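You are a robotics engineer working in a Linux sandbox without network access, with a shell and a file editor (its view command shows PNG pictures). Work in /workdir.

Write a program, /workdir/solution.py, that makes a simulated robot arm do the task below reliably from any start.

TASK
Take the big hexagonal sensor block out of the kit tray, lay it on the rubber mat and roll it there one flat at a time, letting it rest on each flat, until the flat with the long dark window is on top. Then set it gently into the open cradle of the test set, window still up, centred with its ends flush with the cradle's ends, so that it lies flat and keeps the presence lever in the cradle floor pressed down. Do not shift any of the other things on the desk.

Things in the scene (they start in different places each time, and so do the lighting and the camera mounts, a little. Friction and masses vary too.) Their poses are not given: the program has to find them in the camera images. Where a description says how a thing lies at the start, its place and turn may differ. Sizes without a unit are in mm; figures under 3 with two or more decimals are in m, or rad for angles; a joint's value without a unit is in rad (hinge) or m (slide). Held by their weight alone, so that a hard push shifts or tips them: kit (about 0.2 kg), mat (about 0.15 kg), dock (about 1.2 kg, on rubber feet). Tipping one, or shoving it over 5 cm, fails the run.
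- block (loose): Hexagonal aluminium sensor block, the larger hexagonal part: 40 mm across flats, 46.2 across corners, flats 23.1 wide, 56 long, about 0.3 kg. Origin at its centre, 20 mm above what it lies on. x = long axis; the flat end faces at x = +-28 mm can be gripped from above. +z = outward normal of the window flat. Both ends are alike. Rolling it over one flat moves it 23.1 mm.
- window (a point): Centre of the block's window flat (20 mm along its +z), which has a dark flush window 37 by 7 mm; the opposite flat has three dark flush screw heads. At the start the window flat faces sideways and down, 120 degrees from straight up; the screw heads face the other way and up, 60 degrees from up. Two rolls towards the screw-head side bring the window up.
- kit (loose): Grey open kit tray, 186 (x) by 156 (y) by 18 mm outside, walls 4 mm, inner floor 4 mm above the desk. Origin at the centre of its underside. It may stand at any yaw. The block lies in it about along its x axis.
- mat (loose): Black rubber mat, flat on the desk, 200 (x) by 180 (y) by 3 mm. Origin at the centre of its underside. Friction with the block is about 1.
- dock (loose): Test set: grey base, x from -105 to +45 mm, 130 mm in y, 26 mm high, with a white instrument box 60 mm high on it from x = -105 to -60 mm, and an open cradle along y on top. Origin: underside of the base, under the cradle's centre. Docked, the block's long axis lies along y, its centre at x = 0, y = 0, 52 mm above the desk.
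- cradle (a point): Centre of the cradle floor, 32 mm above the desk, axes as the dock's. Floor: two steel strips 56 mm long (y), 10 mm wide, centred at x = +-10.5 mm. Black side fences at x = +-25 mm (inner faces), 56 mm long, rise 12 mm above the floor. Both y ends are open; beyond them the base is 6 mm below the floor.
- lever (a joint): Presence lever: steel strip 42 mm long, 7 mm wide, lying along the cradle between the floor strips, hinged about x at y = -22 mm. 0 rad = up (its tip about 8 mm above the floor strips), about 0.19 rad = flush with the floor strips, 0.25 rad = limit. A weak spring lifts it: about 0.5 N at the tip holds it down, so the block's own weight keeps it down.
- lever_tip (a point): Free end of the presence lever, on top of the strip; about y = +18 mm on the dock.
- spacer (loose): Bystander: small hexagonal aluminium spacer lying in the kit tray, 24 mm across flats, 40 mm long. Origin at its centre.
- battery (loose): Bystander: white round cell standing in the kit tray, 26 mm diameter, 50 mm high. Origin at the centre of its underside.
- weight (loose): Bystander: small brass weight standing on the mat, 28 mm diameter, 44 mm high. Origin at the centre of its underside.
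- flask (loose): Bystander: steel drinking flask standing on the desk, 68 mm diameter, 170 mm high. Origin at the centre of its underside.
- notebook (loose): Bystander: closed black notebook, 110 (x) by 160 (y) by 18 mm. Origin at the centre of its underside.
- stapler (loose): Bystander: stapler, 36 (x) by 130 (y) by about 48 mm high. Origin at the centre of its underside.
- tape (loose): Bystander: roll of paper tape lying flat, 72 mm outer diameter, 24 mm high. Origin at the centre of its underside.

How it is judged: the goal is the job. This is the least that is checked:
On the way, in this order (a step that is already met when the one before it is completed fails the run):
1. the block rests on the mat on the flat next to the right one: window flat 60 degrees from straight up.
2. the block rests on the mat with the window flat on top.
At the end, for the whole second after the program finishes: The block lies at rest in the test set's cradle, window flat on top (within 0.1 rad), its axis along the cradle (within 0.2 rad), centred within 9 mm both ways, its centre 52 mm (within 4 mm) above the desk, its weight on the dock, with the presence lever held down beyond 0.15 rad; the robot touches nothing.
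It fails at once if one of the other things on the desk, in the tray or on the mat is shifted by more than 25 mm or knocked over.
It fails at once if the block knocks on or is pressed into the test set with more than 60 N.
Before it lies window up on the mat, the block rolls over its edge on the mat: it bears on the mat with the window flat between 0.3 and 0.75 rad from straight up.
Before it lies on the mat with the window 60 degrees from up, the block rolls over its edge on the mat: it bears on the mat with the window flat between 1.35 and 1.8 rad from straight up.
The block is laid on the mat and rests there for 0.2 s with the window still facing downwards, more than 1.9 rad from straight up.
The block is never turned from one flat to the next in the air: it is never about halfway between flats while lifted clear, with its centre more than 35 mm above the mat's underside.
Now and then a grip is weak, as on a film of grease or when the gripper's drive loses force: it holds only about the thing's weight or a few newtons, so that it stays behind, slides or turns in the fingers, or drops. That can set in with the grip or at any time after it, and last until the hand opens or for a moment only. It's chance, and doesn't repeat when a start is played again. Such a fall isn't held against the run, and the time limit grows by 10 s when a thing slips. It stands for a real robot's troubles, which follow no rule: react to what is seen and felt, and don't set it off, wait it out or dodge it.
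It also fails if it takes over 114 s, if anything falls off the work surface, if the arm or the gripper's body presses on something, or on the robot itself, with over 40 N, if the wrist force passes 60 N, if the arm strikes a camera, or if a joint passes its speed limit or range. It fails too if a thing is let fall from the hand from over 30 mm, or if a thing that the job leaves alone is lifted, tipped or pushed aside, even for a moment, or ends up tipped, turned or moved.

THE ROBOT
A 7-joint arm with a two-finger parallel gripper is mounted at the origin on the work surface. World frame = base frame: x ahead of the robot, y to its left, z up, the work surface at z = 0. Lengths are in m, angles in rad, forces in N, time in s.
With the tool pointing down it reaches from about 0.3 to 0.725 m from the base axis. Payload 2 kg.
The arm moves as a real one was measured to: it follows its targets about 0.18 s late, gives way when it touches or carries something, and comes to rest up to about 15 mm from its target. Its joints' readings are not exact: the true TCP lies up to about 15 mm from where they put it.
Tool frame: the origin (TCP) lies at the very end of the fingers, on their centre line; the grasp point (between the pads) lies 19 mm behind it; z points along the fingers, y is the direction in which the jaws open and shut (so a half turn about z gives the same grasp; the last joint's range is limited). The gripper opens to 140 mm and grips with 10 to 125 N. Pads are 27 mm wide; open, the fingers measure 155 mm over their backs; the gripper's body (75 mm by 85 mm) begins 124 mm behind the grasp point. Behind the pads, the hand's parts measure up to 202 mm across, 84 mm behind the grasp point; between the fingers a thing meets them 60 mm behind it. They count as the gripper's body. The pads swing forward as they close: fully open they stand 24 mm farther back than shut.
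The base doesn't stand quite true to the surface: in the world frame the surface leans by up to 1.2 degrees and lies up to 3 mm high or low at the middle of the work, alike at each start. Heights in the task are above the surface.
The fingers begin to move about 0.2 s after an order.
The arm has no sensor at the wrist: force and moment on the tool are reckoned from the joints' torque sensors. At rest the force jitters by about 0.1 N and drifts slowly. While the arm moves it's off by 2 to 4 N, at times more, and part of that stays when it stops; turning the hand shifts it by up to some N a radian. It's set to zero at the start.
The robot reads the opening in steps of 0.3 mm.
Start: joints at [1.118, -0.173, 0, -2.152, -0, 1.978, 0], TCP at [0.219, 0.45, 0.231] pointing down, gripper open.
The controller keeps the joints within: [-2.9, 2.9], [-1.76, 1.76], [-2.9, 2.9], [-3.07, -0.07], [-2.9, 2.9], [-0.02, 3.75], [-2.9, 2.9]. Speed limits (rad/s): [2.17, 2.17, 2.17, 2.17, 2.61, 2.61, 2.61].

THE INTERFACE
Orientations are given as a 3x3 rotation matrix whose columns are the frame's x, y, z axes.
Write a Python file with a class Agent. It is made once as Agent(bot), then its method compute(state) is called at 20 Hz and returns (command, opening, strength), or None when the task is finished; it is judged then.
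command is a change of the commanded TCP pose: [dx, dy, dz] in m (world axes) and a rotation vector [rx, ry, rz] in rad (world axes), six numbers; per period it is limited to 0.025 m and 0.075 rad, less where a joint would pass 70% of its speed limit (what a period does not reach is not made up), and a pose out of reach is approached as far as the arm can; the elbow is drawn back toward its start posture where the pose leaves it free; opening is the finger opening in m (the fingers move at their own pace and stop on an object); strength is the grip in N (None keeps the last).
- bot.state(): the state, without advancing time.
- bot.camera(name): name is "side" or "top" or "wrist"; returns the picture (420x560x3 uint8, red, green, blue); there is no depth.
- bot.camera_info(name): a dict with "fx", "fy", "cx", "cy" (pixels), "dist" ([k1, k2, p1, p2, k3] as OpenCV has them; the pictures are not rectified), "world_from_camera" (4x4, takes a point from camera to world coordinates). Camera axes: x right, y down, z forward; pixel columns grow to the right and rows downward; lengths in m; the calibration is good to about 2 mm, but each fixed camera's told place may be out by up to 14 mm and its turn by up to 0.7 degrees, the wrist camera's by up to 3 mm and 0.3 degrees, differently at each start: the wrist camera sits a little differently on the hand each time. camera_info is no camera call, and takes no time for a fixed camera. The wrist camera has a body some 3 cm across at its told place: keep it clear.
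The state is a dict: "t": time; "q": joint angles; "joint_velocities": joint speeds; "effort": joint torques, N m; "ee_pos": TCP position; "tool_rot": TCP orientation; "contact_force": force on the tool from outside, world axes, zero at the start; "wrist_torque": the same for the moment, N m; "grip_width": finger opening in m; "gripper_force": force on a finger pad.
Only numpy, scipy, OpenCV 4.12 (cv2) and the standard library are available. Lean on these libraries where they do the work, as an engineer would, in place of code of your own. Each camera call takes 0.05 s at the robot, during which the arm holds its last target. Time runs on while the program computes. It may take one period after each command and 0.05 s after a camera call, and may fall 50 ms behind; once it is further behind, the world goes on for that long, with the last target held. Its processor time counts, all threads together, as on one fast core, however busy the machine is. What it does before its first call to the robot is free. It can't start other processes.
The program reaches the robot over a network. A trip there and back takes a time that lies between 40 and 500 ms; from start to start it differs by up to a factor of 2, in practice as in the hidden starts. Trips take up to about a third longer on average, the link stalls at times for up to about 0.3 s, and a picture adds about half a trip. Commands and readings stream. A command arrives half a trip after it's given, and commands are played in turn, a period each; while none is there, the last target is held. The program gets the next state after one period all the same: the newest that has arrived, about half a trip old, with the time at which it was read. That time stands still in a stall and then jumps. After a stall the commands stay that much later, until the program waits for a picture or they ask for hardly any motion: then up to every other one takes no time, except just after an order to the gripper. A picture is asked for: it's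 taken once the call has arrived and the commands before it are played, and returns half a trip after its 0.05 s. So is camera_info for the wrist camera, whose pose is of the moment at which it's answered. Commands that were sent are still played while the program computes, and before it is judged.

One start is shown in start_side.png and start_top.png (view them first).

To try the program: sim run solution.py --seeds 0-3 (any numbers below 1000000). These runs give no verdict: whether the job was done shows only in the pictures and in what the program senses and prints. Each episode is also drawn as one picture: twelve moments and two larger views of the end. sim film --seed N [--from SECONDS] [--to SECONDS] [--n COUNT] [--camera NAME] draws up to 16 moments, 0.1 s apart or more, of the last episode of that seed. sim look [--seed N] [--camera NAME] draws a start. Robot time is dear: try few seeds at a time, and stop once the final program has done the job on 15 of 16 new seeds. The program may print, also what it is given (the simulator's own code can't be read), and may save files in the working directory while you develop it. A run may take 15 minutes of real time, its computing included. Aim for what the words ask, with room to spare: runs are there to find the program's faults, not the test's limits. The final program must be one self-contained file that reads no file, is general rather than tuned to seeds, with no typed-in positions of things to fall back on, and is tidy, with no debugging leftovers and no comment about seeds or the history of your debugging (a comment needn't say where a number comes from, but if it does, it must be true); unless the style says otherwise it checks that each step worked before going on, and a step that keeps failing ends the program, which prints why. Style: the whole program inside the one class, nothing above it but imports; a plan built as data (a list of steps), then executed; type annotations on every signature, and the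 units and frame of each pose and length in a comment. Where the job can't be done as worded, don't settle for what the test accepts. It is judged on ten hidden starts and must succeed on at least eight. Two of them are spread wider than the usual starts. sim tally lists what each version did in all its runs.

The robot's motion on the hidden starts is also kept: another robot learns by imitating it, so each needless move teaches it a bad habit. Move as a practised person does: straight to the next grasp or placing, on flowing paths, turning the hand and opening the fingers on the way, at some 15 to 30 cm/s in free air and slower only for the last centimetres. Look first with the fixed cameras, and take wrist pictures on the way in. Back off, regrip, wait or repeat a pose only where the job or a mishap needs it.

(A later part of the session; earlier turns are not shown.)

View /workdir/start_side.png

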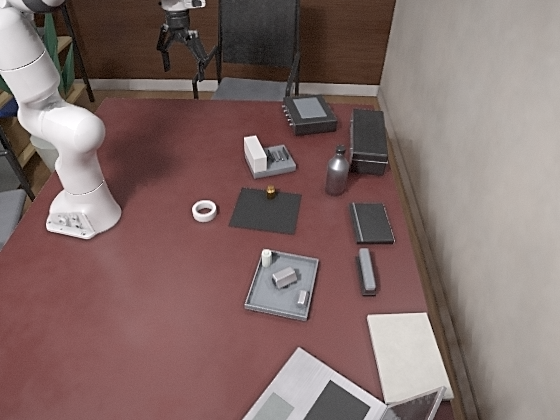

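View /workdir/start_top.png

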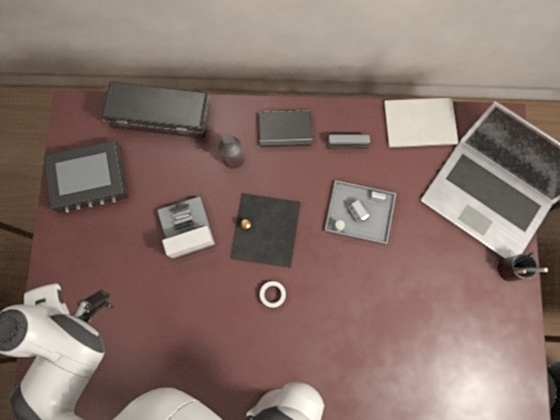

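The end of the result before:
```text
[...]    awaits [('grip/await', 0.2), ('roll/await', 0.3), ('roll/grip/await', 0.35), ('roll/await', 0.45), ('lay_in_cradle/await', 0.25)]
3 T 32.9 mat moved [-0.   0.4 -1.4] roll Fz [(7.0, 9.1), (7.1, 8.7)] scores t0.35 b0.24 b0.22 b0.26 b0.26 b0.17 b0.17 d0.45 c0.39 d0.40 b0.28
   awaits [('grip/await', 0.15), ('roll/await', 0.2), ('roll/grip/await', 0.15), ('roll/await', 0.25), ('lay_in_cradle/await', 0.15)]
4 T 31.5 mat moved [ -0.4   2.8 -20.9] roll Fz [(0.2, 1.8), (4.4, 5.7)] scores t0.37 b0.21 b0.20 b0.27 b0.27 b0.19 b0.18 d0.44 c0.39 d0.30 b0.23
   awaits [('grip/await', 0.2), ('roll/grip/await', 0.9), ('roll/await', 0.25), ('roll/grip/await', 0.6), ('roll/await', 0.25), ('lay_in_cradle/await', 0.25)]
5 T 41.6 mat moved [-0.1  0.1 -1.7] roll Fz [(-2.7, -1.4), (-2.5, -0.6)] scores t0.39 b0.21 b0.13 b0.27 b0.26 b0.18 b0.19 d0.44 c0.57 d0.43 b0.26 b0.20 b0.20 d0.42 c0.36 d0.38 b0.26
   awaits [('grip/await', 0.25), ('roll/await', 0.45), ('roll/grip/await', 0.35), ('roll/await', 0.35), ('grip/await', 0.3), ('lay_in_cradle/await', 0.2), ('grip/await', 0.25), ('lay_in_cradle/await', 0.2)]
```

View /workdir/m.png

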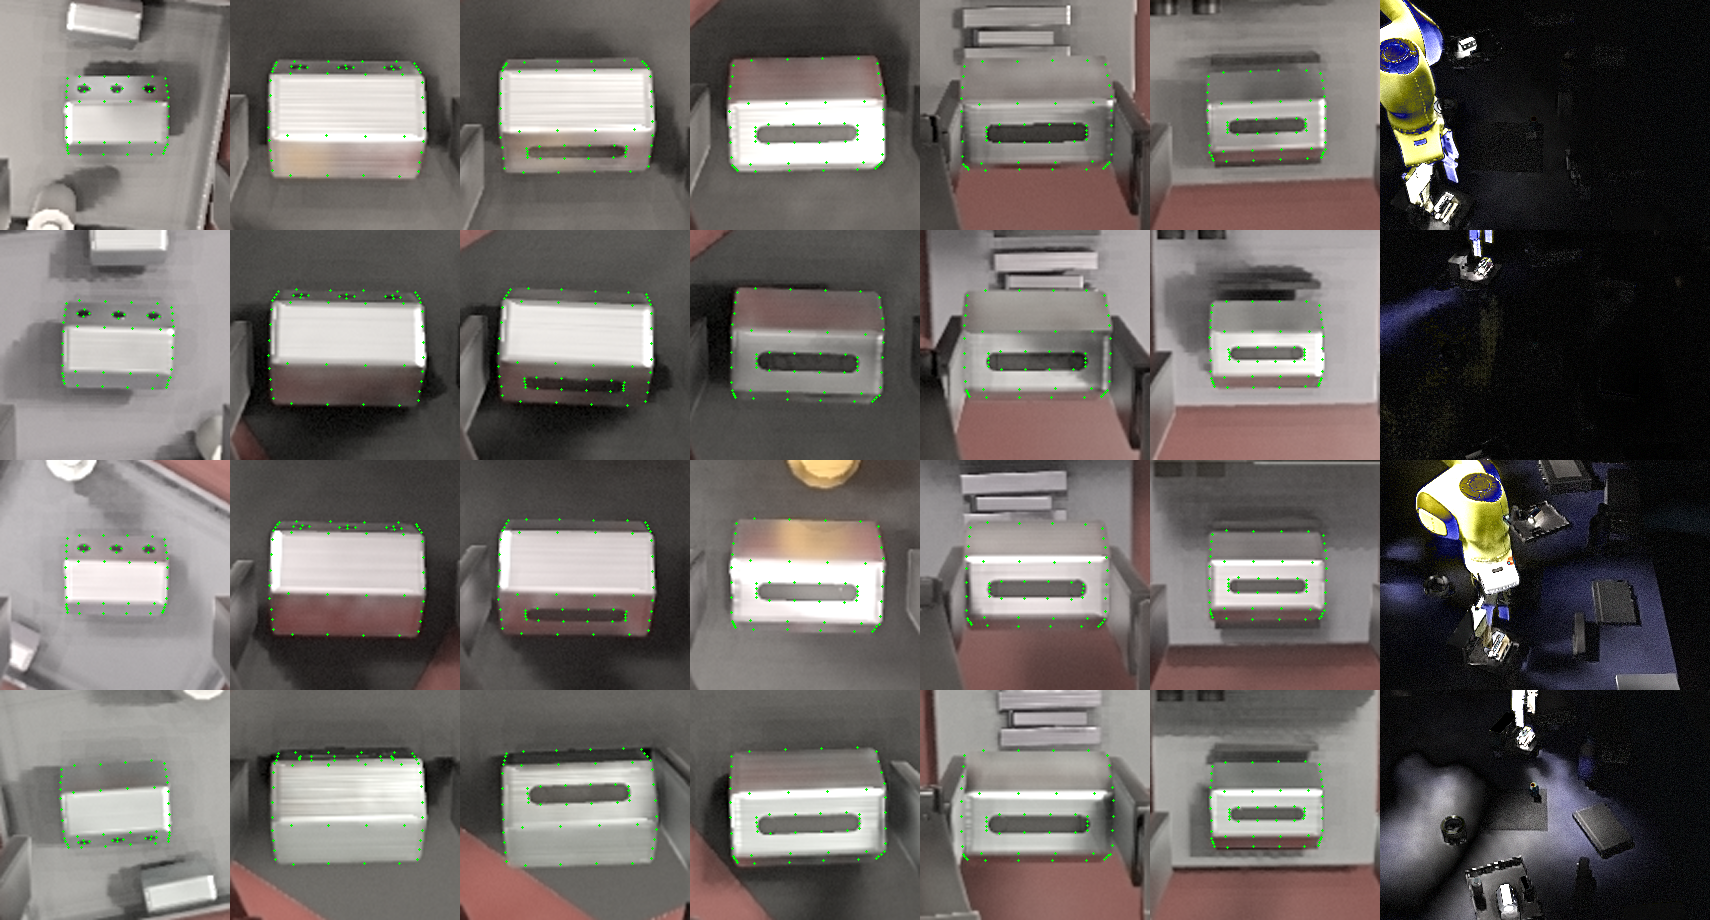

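```bash
cd /workdir; python3 dev/show.py 3 | tail -42 | cut -c1-150; cp p.png p3.png; python3 dev/show.py 5
```

View /workdir/m.png

View /workdir/p.png

View /workdir/p3.png

```text
4 19.7 block [ 0.5346 -0.0621  0.0276 -0.6928  1.0472] 0.26 d [ -2.9  -6.4  -3.3 -38.7   0. ]
5 25.6 block [ 0.5214 -0.0445  0.0278 -0.7088  0.    ] 0.26 d [ -0.1  -2.6  -2.2 -30.2   0. ]
6 29.1 block [ 0.4184  0.3673  0.111  -0.3553  0.0058] 0.17 d [ 2.9  1.7 -7.3  0.   0. ]
6 29.1 block [ 0.4202  0.3686  0.1009 -0.3553  0.1411] 0.17 d [  4.6   3.  -17.4   0.  135.3]
6 29.1 dock [ 0.408   0.3797 -0.0002 -0.3411  0.    ] 0.45 d [  7.9   5.4 -16.5  11.6   0. ]
6 29.1 cradle [ 0.4086  0.3795 -0.0002 -0.3411  0.    ] 0.39 d [  8.4   5.2 -16.5  11.6   0. ]
7 33.2 dock [ 0.4073  0.3815 -0.0012 -0.3294  0.    ] 0.40 d [-1.3  2.1 -1.  11.7  0. ]
7 33.2 block [ 0.4102  0.3776  0.0524 -0.3397  0.    ] 0.28 d [ 0.6 -1.8  6.9 -0.3  5.1]
 0.00 find_block/follow                          [ 0.2194  0.4486  0.2318  1.1142 -0.0016] [-0.  1.  0.  4. -0.] [0. 0. 0.] 139.9 0
 5.13 find_block/wrist_view/await                [ 0.463  -0.414   0.115  -1.1138  0.    ] [-13.  23.   4.  70. -12.] [-0.7 -1.4 -3.2] 81.9 0
 5.43 grip/follow                                [ 0.4626 -0.413   0.1136 -1.1155  0.    ] [ 2. -1.  0. -0. -3.] [-0.5 -1.7 -2. ] 81.9 0
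 6.61 grip/await                                 [ 0.4532 -0.393   0.0296 -1.153   0.    ] [ 4.  2. 33.  9. 10.] [ 0.5 -0.4 -0.2] 81.9 0
 6.76 grip                                       [ 0.4532 -0.393   0.0296 -1.153   0.    ] [ 1.  2. 12.  8.  9.] [ 0.7 -2.8 -1.4] 81.9 0
 7.32 lay_on_mat/follow                          [ 0.4532 -0.393   0.0313 -1.153   0.    ] [ 4.  1. -2.  4.  6.] [-2.9 -2.7 -5.4] 54.1 53
 9.50 lay_on_mat/set_down                        [ 0.5512 -0.0755  0.0427 -0.6667  0.0063] [ -0.   1.  53. -12.  -3.] [ 1.4 -1.6 -1.6] 54.1 53
11.26 lay_on_mat/rest_on_mat/let_go              [ 0.5512 -0.0755  0.0194 -0.6667  0.0063] [ 1.  0. -0. -6. -2.] [-2.4 -2.4  2.7] 54.1 53
11.76 lay_on_mat/rest_on_mat/follow              [ 0.5511 -0.0754  0.0197 -0.6668  0.012 ] [ 1. -0. -0. -5. -9.] [-1.1 -2.8 -1.8] 68.1 0
12.81 lay_on_mat/rest_on_mat/wrist_view/await    [ 0.5478 -0.0723  0.0211 -0.6723  0.5236] [  -7.   -3.   13.   14. -162.] [-1.3 -1.6  0.7] 81.9 0
13.21 roll/grip                                  [ 0.5478 -0.0723  0.0211 -0.6723  0.5236] [  3.  -2.  -1.  13. -15.] [-0.3 -1.8 -1.9] 81.9 0
14.16 roll/follow                                [ 0.5478 -0.0722  0.0211 -0.6723  0.5178] [ 3. -5.  1.  9. -5.] [ 1.3 -0.9  5.9] 53.8 54
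16.27 roll/await                                 [ 0.537  -0.0638  0.0205 -0.668  -0.5236] [ 6.  4.  7. 12. 70.] [-7.3  0.3 13.3] 53.8 54
16.48 roll/rest_on_mat/let_go                    [ 0.537  -0.0638  0.0205 -0.668  -0.5236] [ 5.  5.  7. 14. 16.] [-11.8  -0.2  16. ] 53.8 54
16.92 roll/rest_on_mat/follow                    [ 0.5369 -0.0637  0.0206 -0.668  -0.5178] [ 4.  4.  6. -3. -6.] [-1.5 -0.5 -0.2] 67.8 0
19.07 roll/rest_on_mat/wrist_view/await          [ 0.5339 -0.0529  0.0232 -0.6541  0.5236] [  -7.   -6.    5.   -4. -117.] [ 0.6 -2.1 -1.6] 81.9 0
19.38 roll/grip/follow                           [ 0.5335 -0.0538  0.0227 -0.6596  0.5236] [  3.  -1.  -1.   9. -14.] [-1.8 -3.4 -2. ] 81.9 0
19.93 roll/grip/await                            [ 0.5311 -0.0592  0.0198 -0.6928  0.5236] [  6.   4.   3.  44. -14.] [ 0.1 -0.8 -1.6] 81.9 0
20.07 roll/grip                                  [ 0.5311 -0.0592  0.0198 -0.6928  0.5236] [  6.   3.   3.  37. -13.] [-1.5 -0.7 -3.8] 81.9 0
20.68 roll/follow                                [ 0.531  -0.0592  0.0199 -0.6928  0.5178] [ 3. -4.  2.  4.  2.] [ 4.  -4.3  7.3] 54.1 53
22.77 roll/await                                 [ 0.5202 -0.0503  0.0198 -0.6906 -0.5236] [ 6.  5.  7. 13. 70.] [-5.6  1.  11.8] 54.1 53
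23.02 roll/rest_on_mat/let_go                    [ 0.5202 -0.0503  0.0198 -0.6906 -0.5236] [ 5.  5.  7. 12.  7.] [-5.7 -0.9 13. ] 54.1 53
23.48 roll/rest_on_mat/follow                    [ 0.5202 -0.0502  0.0201 -0.6904 -0.5179] [ 4.  5.  6. -3. -8.] [ 1.6 -0.8 -1.4] 70.2 0
24.98 roll/rest_on_mat/wrist_view/await          [ 0.5215 -0.0419  0.0211 -0.6786  0.    ] [  -5.   -4.    9.  -16. -116.] [-0.6 -1.3 -3.2] 81.9 0
25.32 grip                                       [ 0.5215 -0.0419  0.0211 -0.6786  0.    ] [ 1. -1. -1.  3. -6.] [-0.1 -4.3 -0.8] 81.9 0
26.23 lay_in_cradle/follow                       [ 0.5215 -0.0419  0.0228 -0.6786  0.    ] [ 1. -1. -2.  2. -2.] [-3.3 -2.1  3. ] 54.3 52
28.52 lay_in_cradle/wrist_view/await             [ 0.4189  0.3674  0.115  -0.3527  0.    ] [  3. -30.  -2. -23.   0.] [ 0.9 -1.7 -6.4] 53.8 57
28.82 lay_in_cradle/follow                       [ 0.4181  0.3682  0.1137 -0.3519 -0.0001] [ 0. -2. -2. -6.  4.] [-0.2 -0.7 -6.6] 53.8 57
29.90 lay_in_cradle/await                        [ 0.4075  0.3792  0.0642 -0.342  -0.0013] [ 1. -1. 30. -2.  5.] [ 0.7 -2.5 -2.8] 53.8 57
30.05 lay_in_cradle/set_down                     [ 0.4075  0.3792  0.0631 -0.342  -0.0013] [-1. -0. 13.  0.  5.] [-0.1 -1.5 -4.6] 53.8 57
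31.43 lay_in_cradle/let_go                       [ 0.4075  0.3792  0.046  -0.342  -0.0013] [ 1. -0. -0.  2. -5.] [-2.  -2.6  2. ] 53.8 58
31.90 lay_in_cradle/follow                       [ 0.4075  0.3792  0.0477 -0.342  -0.0013] [ 2. -0. -2.  2. -9.] [ 0.6 -1.1 -1.7] 72.1 0
32.59 lay_in_cradle/wrist_view/await             [ 0.4075  0.3792  0.115  -0.342   0.    ] [  3.   4. -34.  -5.   5.] [ 1.2 -3.4 -2.9] 81.9 0
32.90                                            [ 0.4075  0.3792  0.115  -0.342   0.    ] [ 3.  2.  1. -2.  1.] [ 1.6 -1.  -2.6] 81.9 0
2 5.2 tray [ 0.4971 -0.2702  0.0096  1.8753  0.    ] 0.39 d [ 3.4 -4.2  9.6  6.6  0. ]
2 5.2 block [ 0.5081 -0.2926  0.0341  0.1841 -2.0944] 0.21 d [ 4.9 -6.1 10.1 66.4  0. ]
3 13.5 block [ 0.4935  0.0344  0.0241 -0.7364 -2.0944] 0.13 d [ 6.1 -1.4 -1.  -4.8  0. ]
4 20.2 block [ 0.5081  0.0168  0.0258 -0.7022 -1.0472] 0.27 d [13.9  7.5  4.3 29.4  0. ]
5 26.4 block [ 0.5202 -0.0029  0.0265 -0.672   0.    ] 0.26 d [ 6.7  4.3  1.  30.2  0. ]
6 30.4 block [ 0.5826  0.3306  0.1217 -0.48    0.0025] 0.18 d [ 5.8 -2.2  0.8  0.   0. ]
6 30.4 block [ 0.5835  0.33    0.121  -0.48   -0.0424] 0.19 d [  6.7  -2.7   0.1   0.  -44.9]
6 30.4 dock [ 0.568   0.3502 -0.0022 -0.4629  0.    ] 0.44 d [  7.9   6.3 -11.8  18.3   0. ]
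6 30.4 cradle [ 0.5684  0.3499 -0.0022 -0.4629  0.    ] 0.57 d [  8.3   6.  -11.8  18.3   0. ]
7 34.7 dock [ 0.5665  0.3518 -0.003  -0.4584  0.    ] 0.43 d [-1.9  2.  -0.8  4.5  0. ]
7 34.7 block [ 0.572   0.346   0.05   -0.4464  0.    ] 0.26 d [ 2.4 -1.8 -0.2 10.4 13.5]
8 37.9 block [ 0.5804  0.3418  0.1222 -0.4461 -0.0119] 0.20 d [-0.3 -1.9 -6.4  0.   0. ]
8 37.9 block [ 0.5805  0.3419  0.1221 -0.4461 -0.0107] 0.20 d [-0.3 -1.8 -6.5  0.   1.2]
8 37.9 dock [ 0.5663  0.3514 -0.0026 -0.4614  0.    ] 0.42 d [-0.2 -0.4  0.4 -3.   0. ]
8 37.9 cradle [ 0.5666  0.3508 -0.0026 -0.4614  0.    ] 0.36 d [ 0.1 -1.   0.4 -3.   0. ]
9 42.0 dock [ 0.5656  0.3518 -0.0032 -0.4628  0.    ] 0.38 d [-0.9  0.9 -0.6 -1.5  0. ]
9 42.0 block [ 0.5686  0.3501  0.051  -0.4525  0.    ] 0.26 d [ 0.8 -0.4  2.1 10.4  2. ]
 0.00 find_block/follow                          [ 0.2196  0.4485  0.2317  1.1158 -0.0015] [-1.  2.  0.  2. -0.] [0. 0. 0.] 139.9 0
 4.47 find_block/wrist_view/await                [ 0.518  -0.2848  0.115   0.1177  0.    ] [-21.  38.   9.  45. -10.] [0.4 1.3 0.6] 81.9 0
 4.83 grip/follow                                [ 0.5176 -0.2851  0.1135  0.1206  0.    ] [ 3.  0.  0.  0. -3.] [ 1.8 -0.7 -0.3] 81.9 0
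 6.14 grip/await                                 [ 0.5081 -0.2926  0.0251  0.1841  0.    ] [  2.   0.  46. -12.   6.] [ 2.3 -1.9  1.9] 81.9 0
 6.41 grip                                       [ 0.5081 -0.2926  0.0251  0.1841  0.    ] [-1. -0.  7. -3. 13.] [ 1.6 -0.4  0.8] 81.9 0
 7.06 lay_on_mat/follow                          [ 0.5081 -0.2926  0.0269  0.1841  0.    ] [ 4.  1. -2. -5. -5.] [ 1.2 -2.  -3.4] 54.3 53
 9.40 lay_on_mat/set_down                        [ 0.4896  0.0339  0.0358 -0.7306 -0.0052] [-0.  2. 52. 28.  8.] [ 5.1 -0.6 -1.7] 54.3 53
10.91 lay_on_mat/rest_on_mat/let_go              [ 0.4896  0.0339  0.0154 -0.7306 -0.0052] [ 1. -1. -0. -1. -2.] [-1.7 -2.1  8.9] 54.3 53
11.41 lay_on_mat/rest_on_mat/follow              [ 0.4896  0.0339  0.0157 -0.7306 -0.0109] [ 1. -1. -0.  0.  3.] [ 3.4 -1.5  2.3] 68.4 0
12.70 lay_on_mat/rest_on_mat/wrist_view/await    [ 0.4907  0.0328  0.0173 -0.7316 -0.5236] [  2.  -0.   1.  11. 128.] [ 2.9 -1.7  0.5] 81.9 0
13.06 roll/grip                                  [ 0.4907  0.0328  0.0173 -0.7316 -0.5236] [ 3.  2. -0. -4.  3.] [ 1.8 -1.5 -0.2] 81.9 0
14.17 roll/follow                                [ 0.4908  0.0327  0.0174 -0.7316 -0.5178] [ 2.  3.  0. -3. -6.] [ 0.8 -1.1  0.9] 54.3 51
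16.30 roll/await                                 [ 0.5039  0.0209  0.0216 -0.7329  0.5236] [ -15.   -4.   -2.   -7. -242.] [ 1.2 -1.3 -0.9] 54.3 51
16.76 roll/rest_on_mat/let_go                    [ 0.5039  0.0209  0.0216 -0.7329  0.5236] [-14.  -8.  -3.   1. -21.] [-1.4 -6.1  4.2] 54.3 51
17.37 roll/rest_on_mat/follow                    [ 0.5039  0.0208  0.0217 -0.7329  0.5178] [-6. -5. -2.  5. -1.] [ 3.1 -2.5 -1.2] 70.5 0
19.27 roll/rest_on_mat/wrist_view/await          [ 0.4976  0.0063  0.0137 -0.7316 -0.5236] [  2.   0.  -0.   5. 147.] [ 3.2 -1.3  2.6] 81.9 0
19.72 roll/grip/follow                           [ 0.499   0.007   0.0141 -0.7288 -0.5236] [ 0.  2. -1. -8.  6.] [ 3.6 -1.5  1.3] 81.9 0
20.51 roll/grip/await                            [ 0.5116  0.0139  0.018  -0.7022 -0.5236] [-12.  -5.  -5. -35.   6.] [ 2.  -1.6  0.8] 81.9 0
20.86 roll/grip                                  [ 0.5116  0.0139  0.018  -0.7022 -0.5236] [ -7.  -2.  -1. -15.   1.] [ 1.1 -1.2  0.8] 81.9 0
21.53 roll/follow                                [ 0.5116  0.0138  0.018  -0.7022 -0.5178] [-2.  0.  1. -0. -7.] [-0.1 -0.6  3.3] 54.3 52
23.71 roll/await                                 [ 0.5223  0.0048  0.018  -0.7023  0.5236] [ -13.   -7.    3.   -5. -169.] [ 1.1 -2.7  0.6] 54.3 52
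24.06 roll/rest_on_mat/let_go                    [ 0.5223  0.0048  0.018  -0.7023  0.5236] [-12.  -9.   2.   0. -23.] [-0.2 -4.6  3.4] 54.3 52
24.59 roll/rest_on_mat/follow                    [ 0.5222  0.0046  0.0183 -0.7023  0.5179] [-8. -7.  2.  5.  2.] [ 3.  -4.4 -2.5] 76.6 0
25.65 roll/rest_on_mat/wrist_view/await          [ 0.5135 -0.0072  0.0164 -0.7022  0.    ] [ 19.   6.   4.  -1. 160.] [ 4.5 -3.2  0.4] 81.9 0
26.04 grip/follow                                [ 0.5145 -0.0065  0.0166 -0.6975  0.    ] [ -1.  -2.  -2. -11.   9.] [ 3.2 -1.1  0.6] 81.9 0
26.69 grip/await                                 [ 0.5202 -0.0029  0.0175 -0.672   0.    ] [ -7.  -5.  -2. -37.   9.] [ 4.8 -0.5 -0. ] 81.9 0
26.99 grip                                       [ 0.5202 -0.0029  0.0175 -0.672   0.    ] [ -7.  -2.  -2. -23.   8.] [ 4.6 -3.  -0.7] 81.9 0
27.62 lay_in_cradle/follow                       [ 0.5202 -0.0029  0.0192 -0.672   0.    ] [-3.  3. -1. -5.  1.] [ 1.2 -3.  -3.7] 54.3 51
29.64 lay_in_cradle/wrist_view/await             [ 0.5779  0.3346  0.115  -0.4812  0.    ] [-14. -41.  -0. -18.  -2.] [ 3.  -3.4 -1.6] 54.3 51
30.04 lay_in_cradle/follow                       [ 0.5773  0.3354  0.1136 -0.4806 -0.0002] [ 2. -4. -0. -5. -3.] [ 3.1 -1.2 -2.3] 54.3 51
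31.24 lay_in_cradle/await                        [ 0.5646  0.3513  0.0528 -0.4683 -0.0043] [ 4. -4. 37. -0.  3.] [ 2.9 -3.7  0.9] 54.3 51
31.43 lay_in_cradle/set_down                     [ 0.5646  0.3513  0.0517 -0.4683 -0.0043] [-1.  1. 15.  3.  4.] [ 2.3 -1.8 -2.3] 54.3 51
32.69 lay_in_cradle/let_go                       [ 0.5646  0.3513  0.0412 -0.4683 -0.0043] [  1.  -2.  -0.   6. -14.] [ 2.1 -2.7  4.4] 54.3 52
33.20 lay_in_cradle/follow                       [ 0.5646  0.3513  0.043  -0.4683 -0.0042] [ 1. -2. -2. -4. -8.] [ 5.9 -3.6  1.1] 68.4 0
33.89 lay_in_cradle/wrist_view/await             [ 0.5646  0.3513  0.115  -0.4683  0.    ] [  1.   5. -47.  -9.  16.] [ 2.  -0.8 -1.8] 81.9 0
34.25 grip/follow                                [ 0.5652  0.3509  0.1135 -0.4666  0.    ] [ 1.  4.  4. -3. 14.] [ 3.4 -0.7 -0.7] 81.9 0
35.43 grip/await                                 [ 0.572   0.346   0.041  -0.4464  0.    ] [ -2.   0.  47. -10.   9.] [ 3.2 -1.3  1.3] 81.9 0
35.67 grip                                       [ 0.572   0.346   0.041  -0.4464  0.    ] [ -2.  -2.   8. -12.  10.] [ 2.  -1.7  0.2] 81.9 0
36.32 lay_in_cradle/follow                       [ 0.572   0.346   0.0428 -0.4464  0.    ] [-0. -0. -3. -8.  2.] [ 3.7  0.1 -0.3] 54.3 50
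37.07 lay_in_cradle/wrist_view/await             [ 0.5845  0.343   0.115  -0.4584  0.    ] [-11.   4. -43.  13.  -3.] [ 4.1  0.4 -4.2] 54.3 50
37.42 lay_in_cradle/follow                       [ 0.5836  0.3433  0.1135 -0.4587  0.0003] [-1. -3. -1.  9. -7.] [ 1.8 -0.2 -1.3] 54.3 50
38.63 lay_in_cradle/await                        [ 0.568   0.3491  0.0517 -0.4644  0.0061] [ 6. -4. 40. 10. -3.] [ 1.6 -2.9 -1.9] 54.3 50
38.84 lay_in_cradle/set_down                     [ 0.568   0.3491  0.0506 -0.4644  0.0061] [ 0. -1. 15.  8.  0.] [ 3.6 -3.8 -2.4] 54.3 50
40.09 lay_in_cradle/let_go                       [ 0.568   0.3491  0.0393 -0.4644  0.0061] [ 1. -0. -0. -2. -2.] [ 1.8 -3.4  2.3] 54.3 50
40.59 lay_in_cradle/follow                       [ 0.568   0.3491  0.041  -0.4644  0.006 ] [ 2. -0. -2. -2. -3.] [ 3.4 -2.6  2.9] 68.4 0
41.29 lay_in_cradle/wrist_view/await             [ 0.568   0.3491  0.115  -0.4644  0.    ] [  4.   2. -49.  -1.   1.] [ 3.5 -2.5 -1.8] 81.9 0
41.64                                            [ 0.568   0.3491  0.115  -0.4644  0.    ] [ 2.  0.  2. -1. -4.] [ 2.8 -2.1 -1.8] 81.9 0
```

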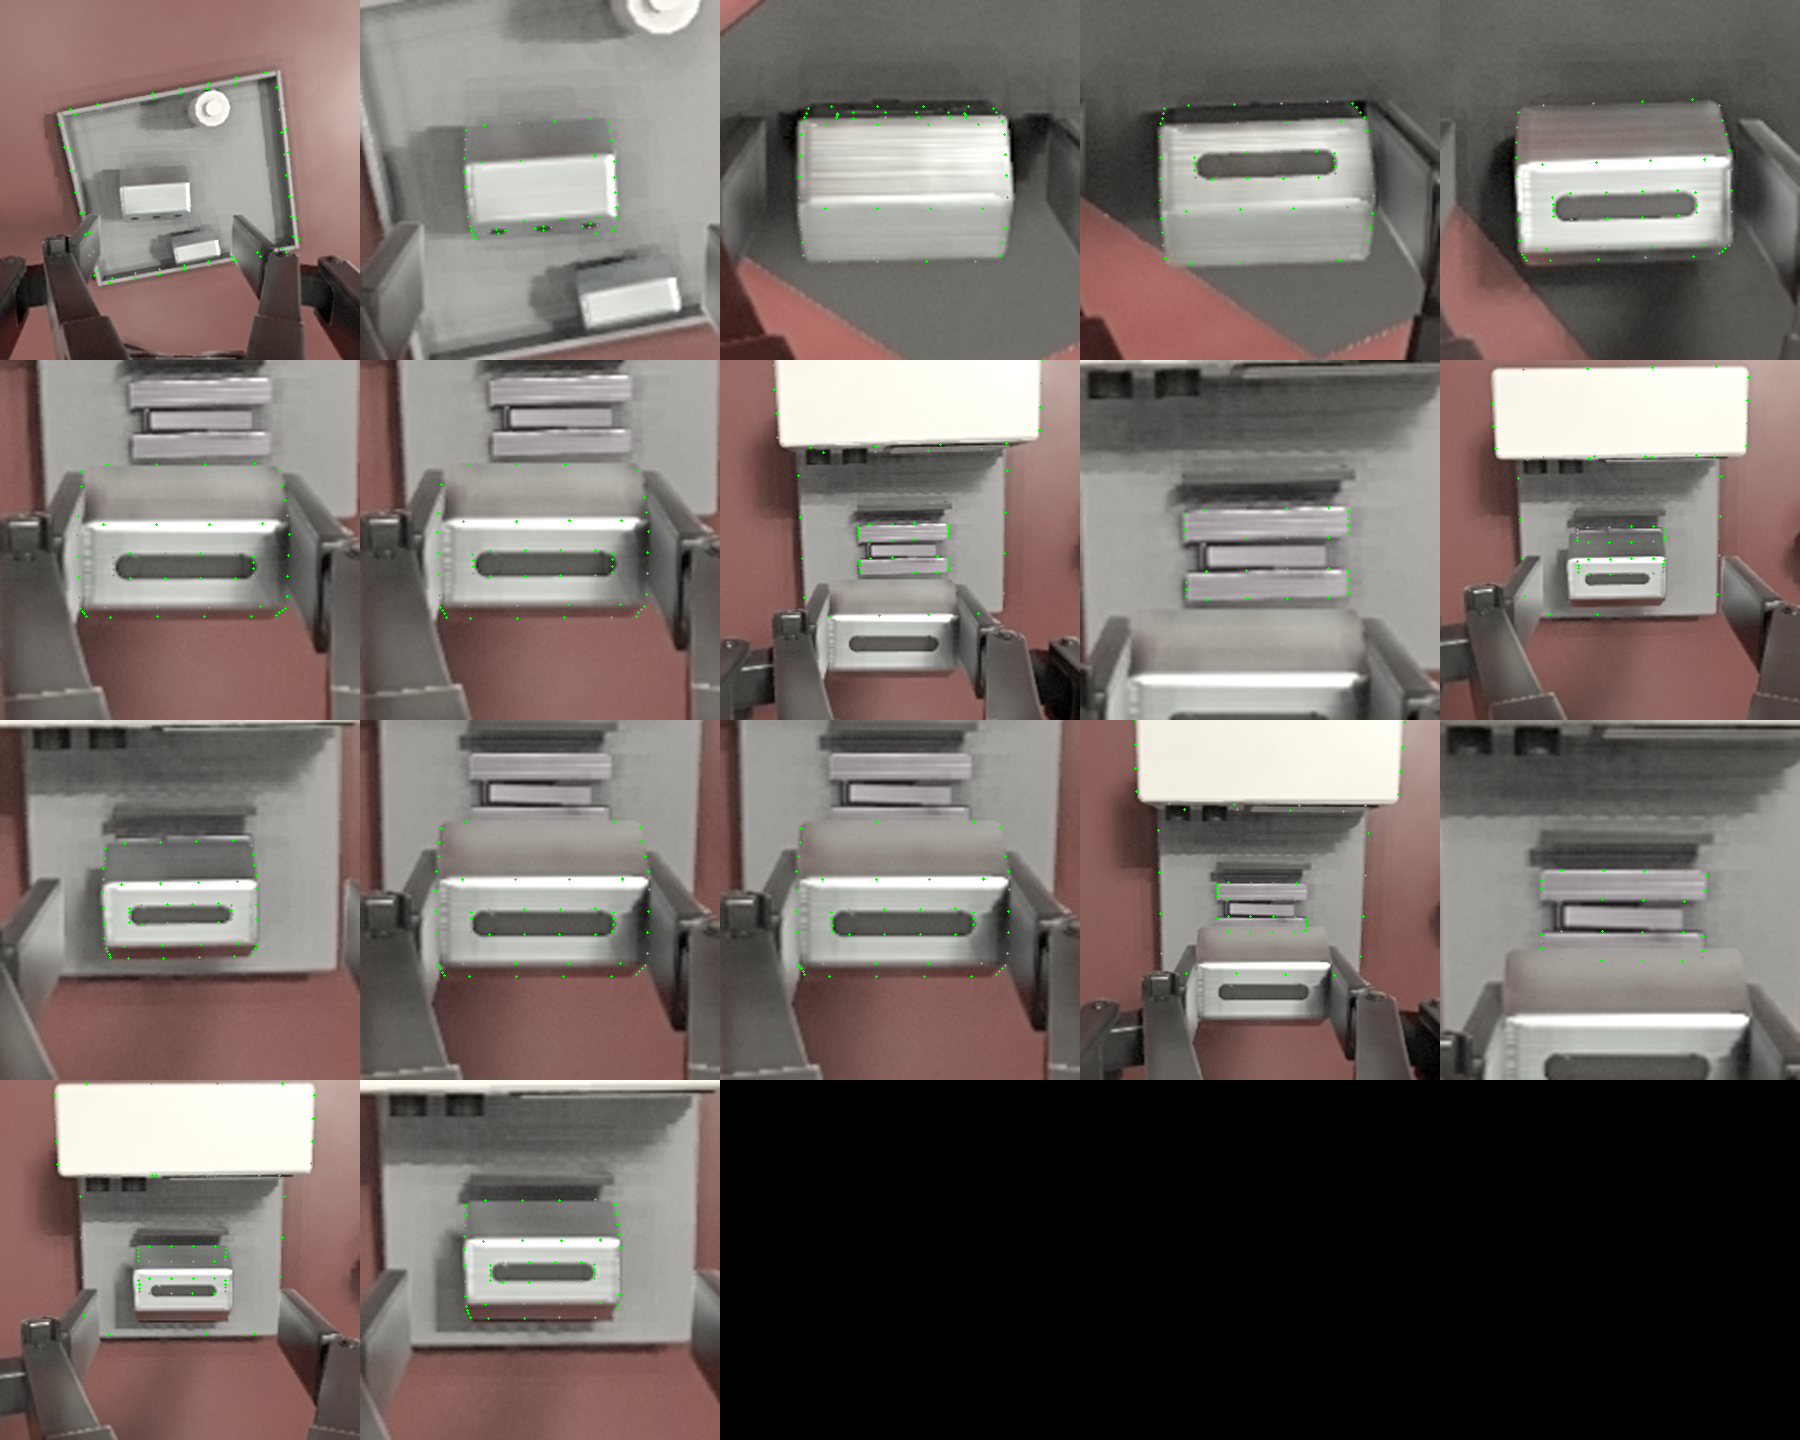

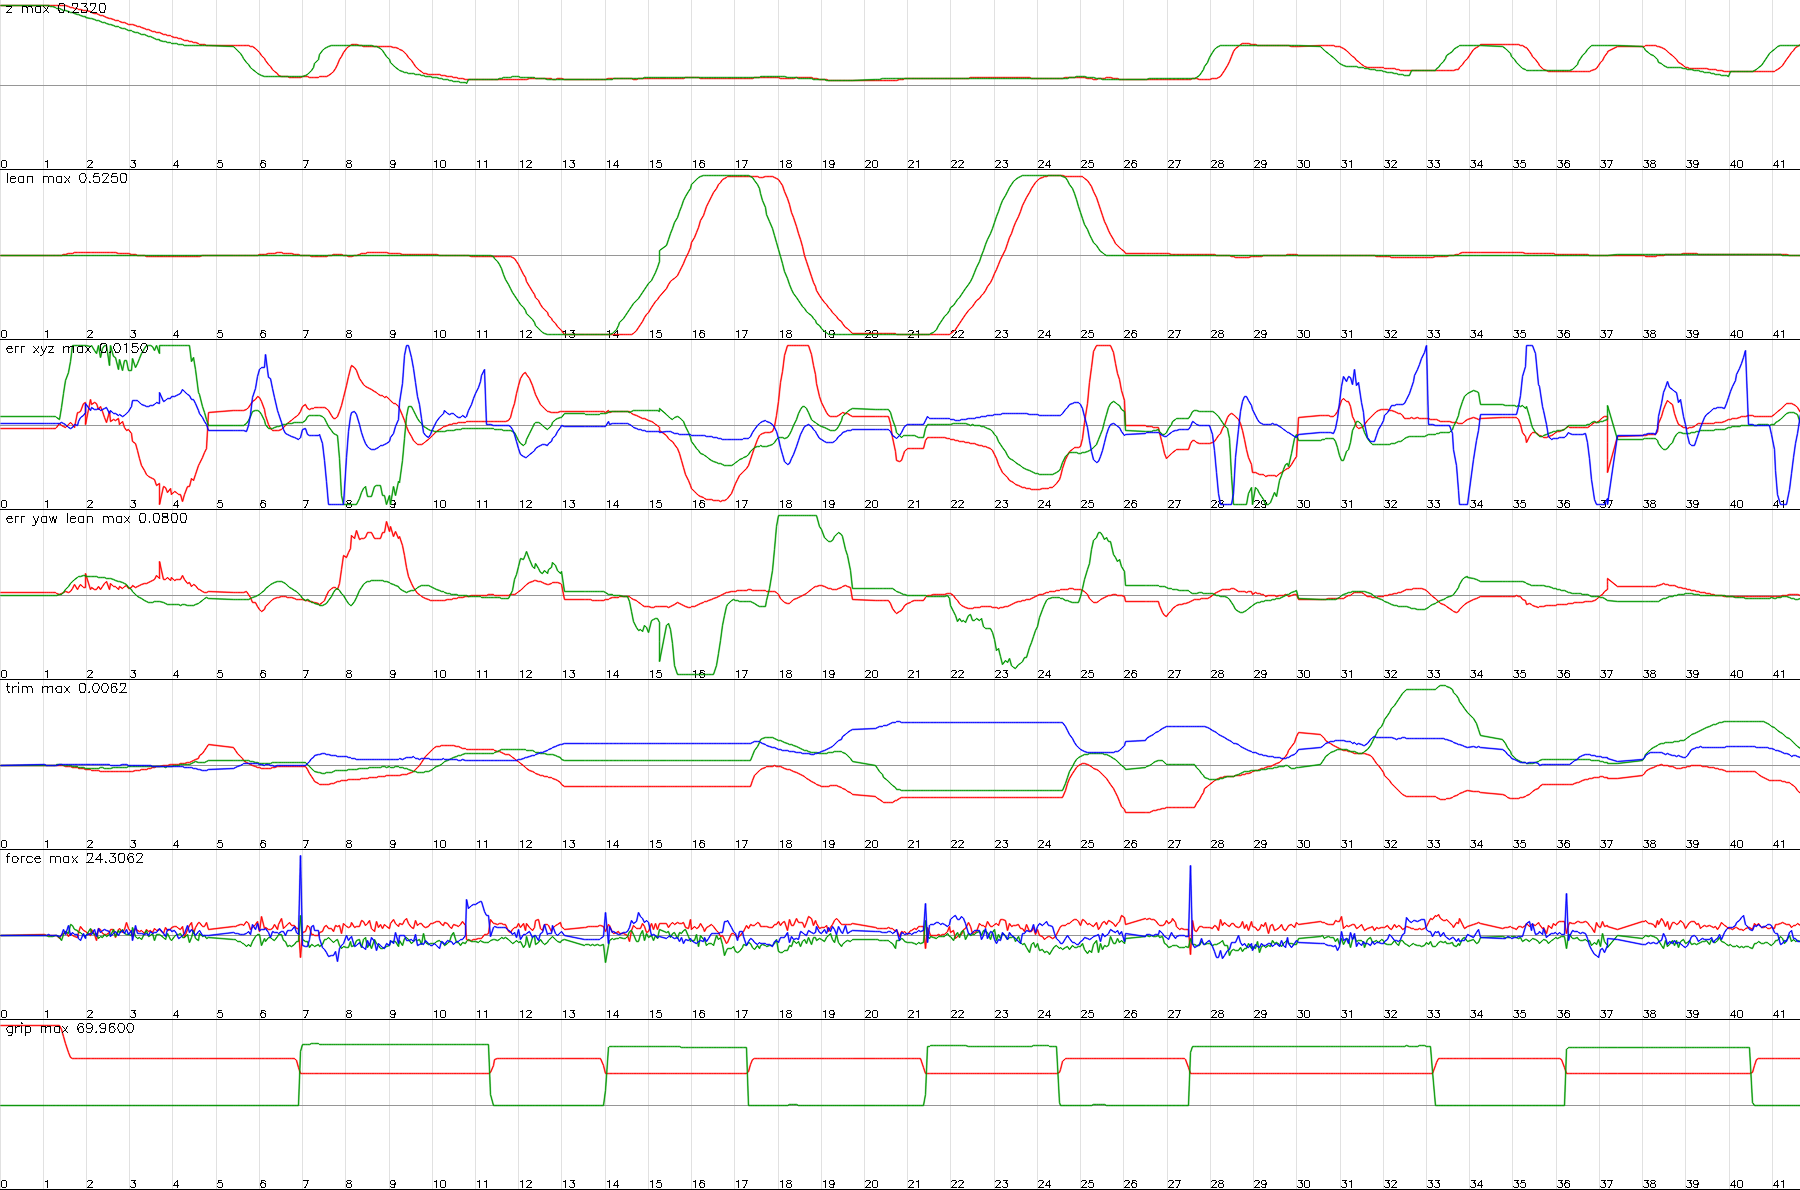

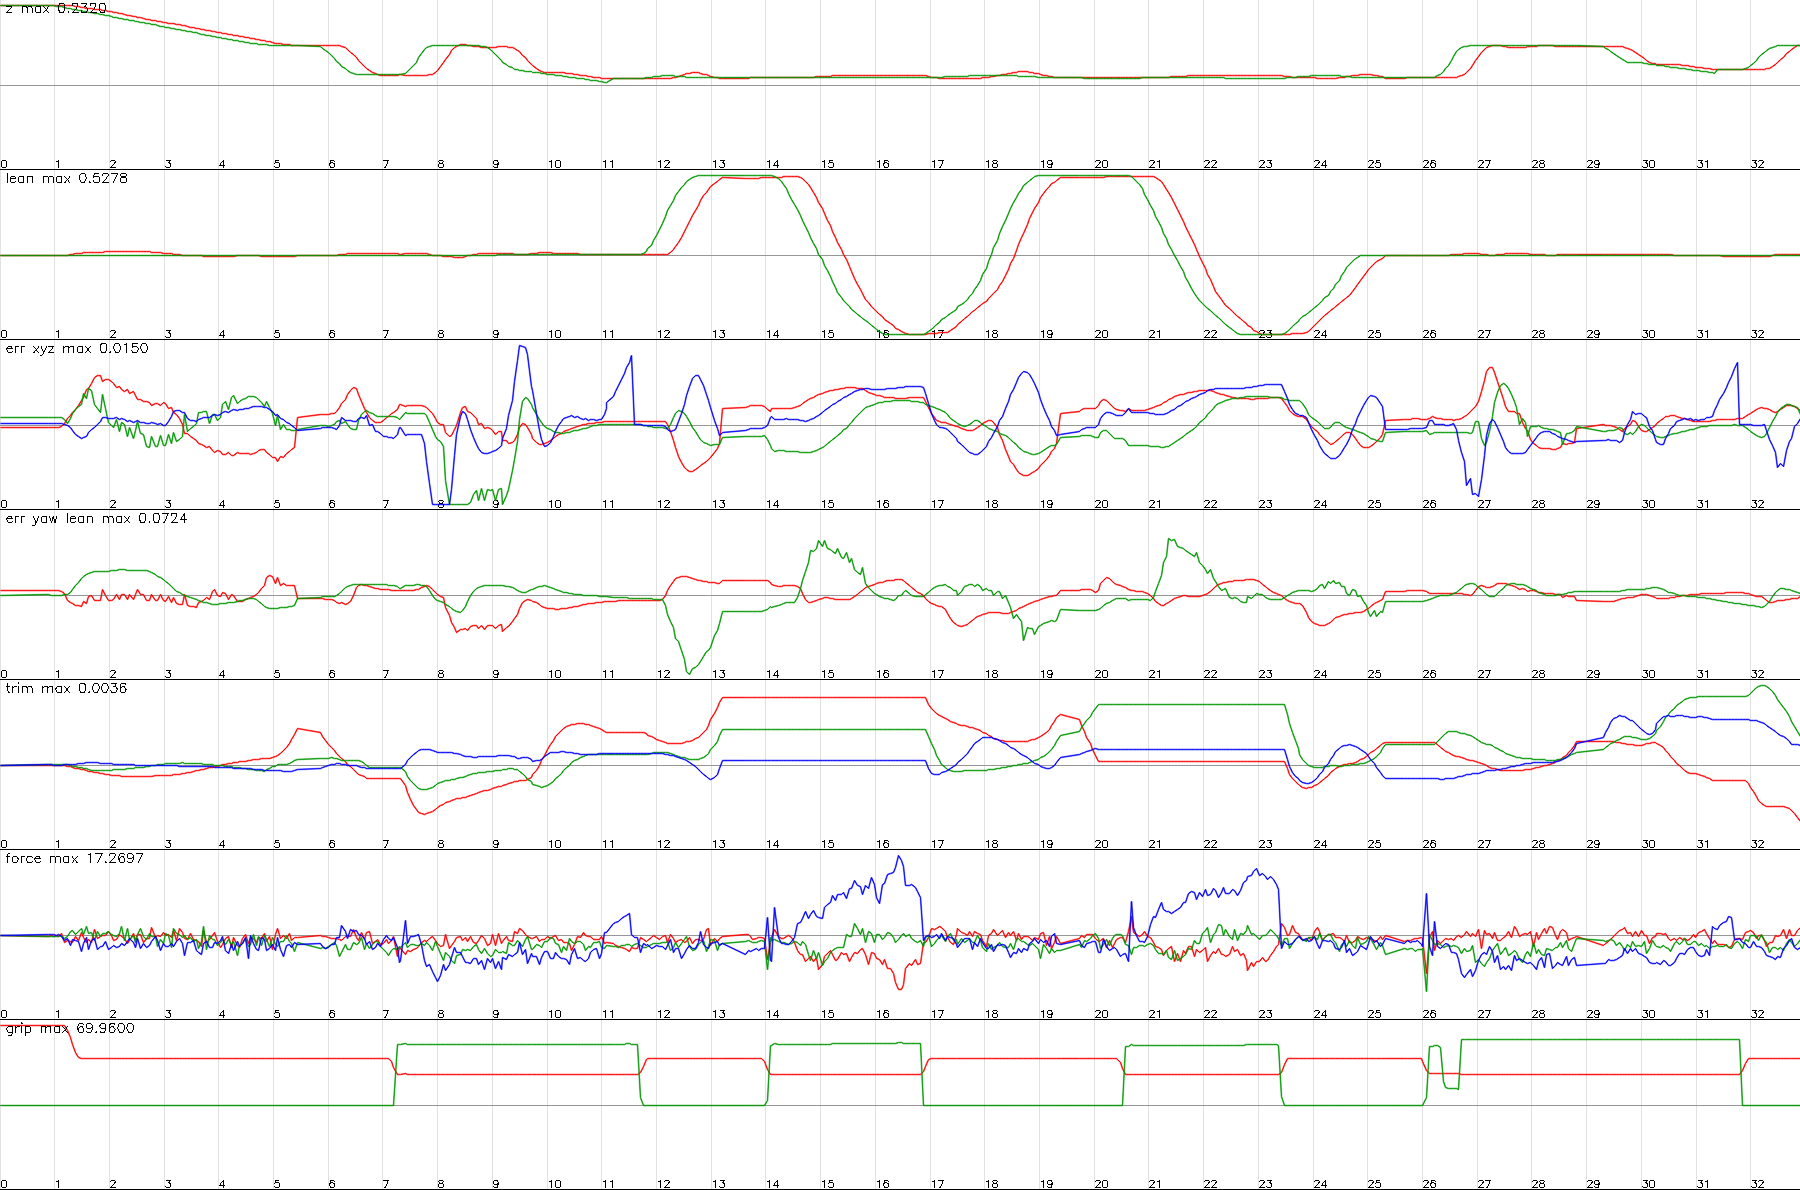

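```bash
cd /workdir; cat > dev/t_held.py <<'E'
from common import *
ims=[]
for s in sys.argv[1:]:
    log,views,matches,events=pickle.load(open(f'data/run{s}.pkl','rb'))
    A=Agent(Fake(log[0]));v=views[2]
    T=np.eye(4);
    for i,v in enumerate(views[:-2]):
        if i<2 or not v['holding']: continue
        V=A._view(v['rgb'],v['info'])
        l=[l for l in log if l['t']<v['st']['t']-.01][-1]
        A.state=v['st'];hand=A._tool()*(1,-1,-1,1)
        pred=np.linalg.inv(A._frames(l['hand']))@A._frames(l['block'])
        out=[]
        for k in range(3):
            A.block=v['prior']['block'].copy();A._see_held_block(V)
            m=np.linalg.inv(hand)@A._frames(A.block);out.append((m[:3,3]*1000).round(1))
        A.dock=v['prior']['dock'].copy();A._see_dock(V)
        t=[l for l in log if l['t']>v['st']['t'] and l['where']=='lay_in_cradle/let_go']
        gap=(A._frames(t[3]['hand'])@m)[2,3]-A._seat()[2] if t else np.nan
        print(s,'pred',(pred[:3,3]*1000).round(1),'seen',*out,'lean %.3f'%A.block[4],'touch-z resid %.1f'%(gap*1000))
        ims.append(crop(A,V,[('block',A.block)],50,600))
sheet(ims[:6],3)
E
python3 dev/t_held.py 1 2 3 4 5
```

View /workdir/m.png

```text
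2 pred [3.2 0.8 6.2] seen [3.2 0.7 6.1] [3.4 0.6 5.8] [3.2 0.6 6.2] lean 0.006 touch-z resid -5.4
3 pred [-0.3  0.8 -0.9] seen [-0.2  0.8 -1.5] [-1.5  0.3  3. ] [-1.6  0.2  3.4] lean 0.006 touch-z resid -2.6
4 pred [ 1.8 -0.6 -9.2] seen [  2.2  -0.5 -10.2] [ 1.6 -0.6 -8.6] [ 1.7 -0.5 -8.8] lean 0.002 touch-z resid -10.8
5 pred [3.4 0.5 8.5] seen [3.5 0.5 8.2] [3.4 0.5 8.3] [3.3 0.5 8.9] lean 0.003 touch-z resid 0.2
5 pred [-2.3  0.7  9.3] seen [-2.5  0.5  9.6] [-2.5  0.5  9.9] [-2.5  0.6  9.7] lean -0.012 touch-z resid -0.2
```

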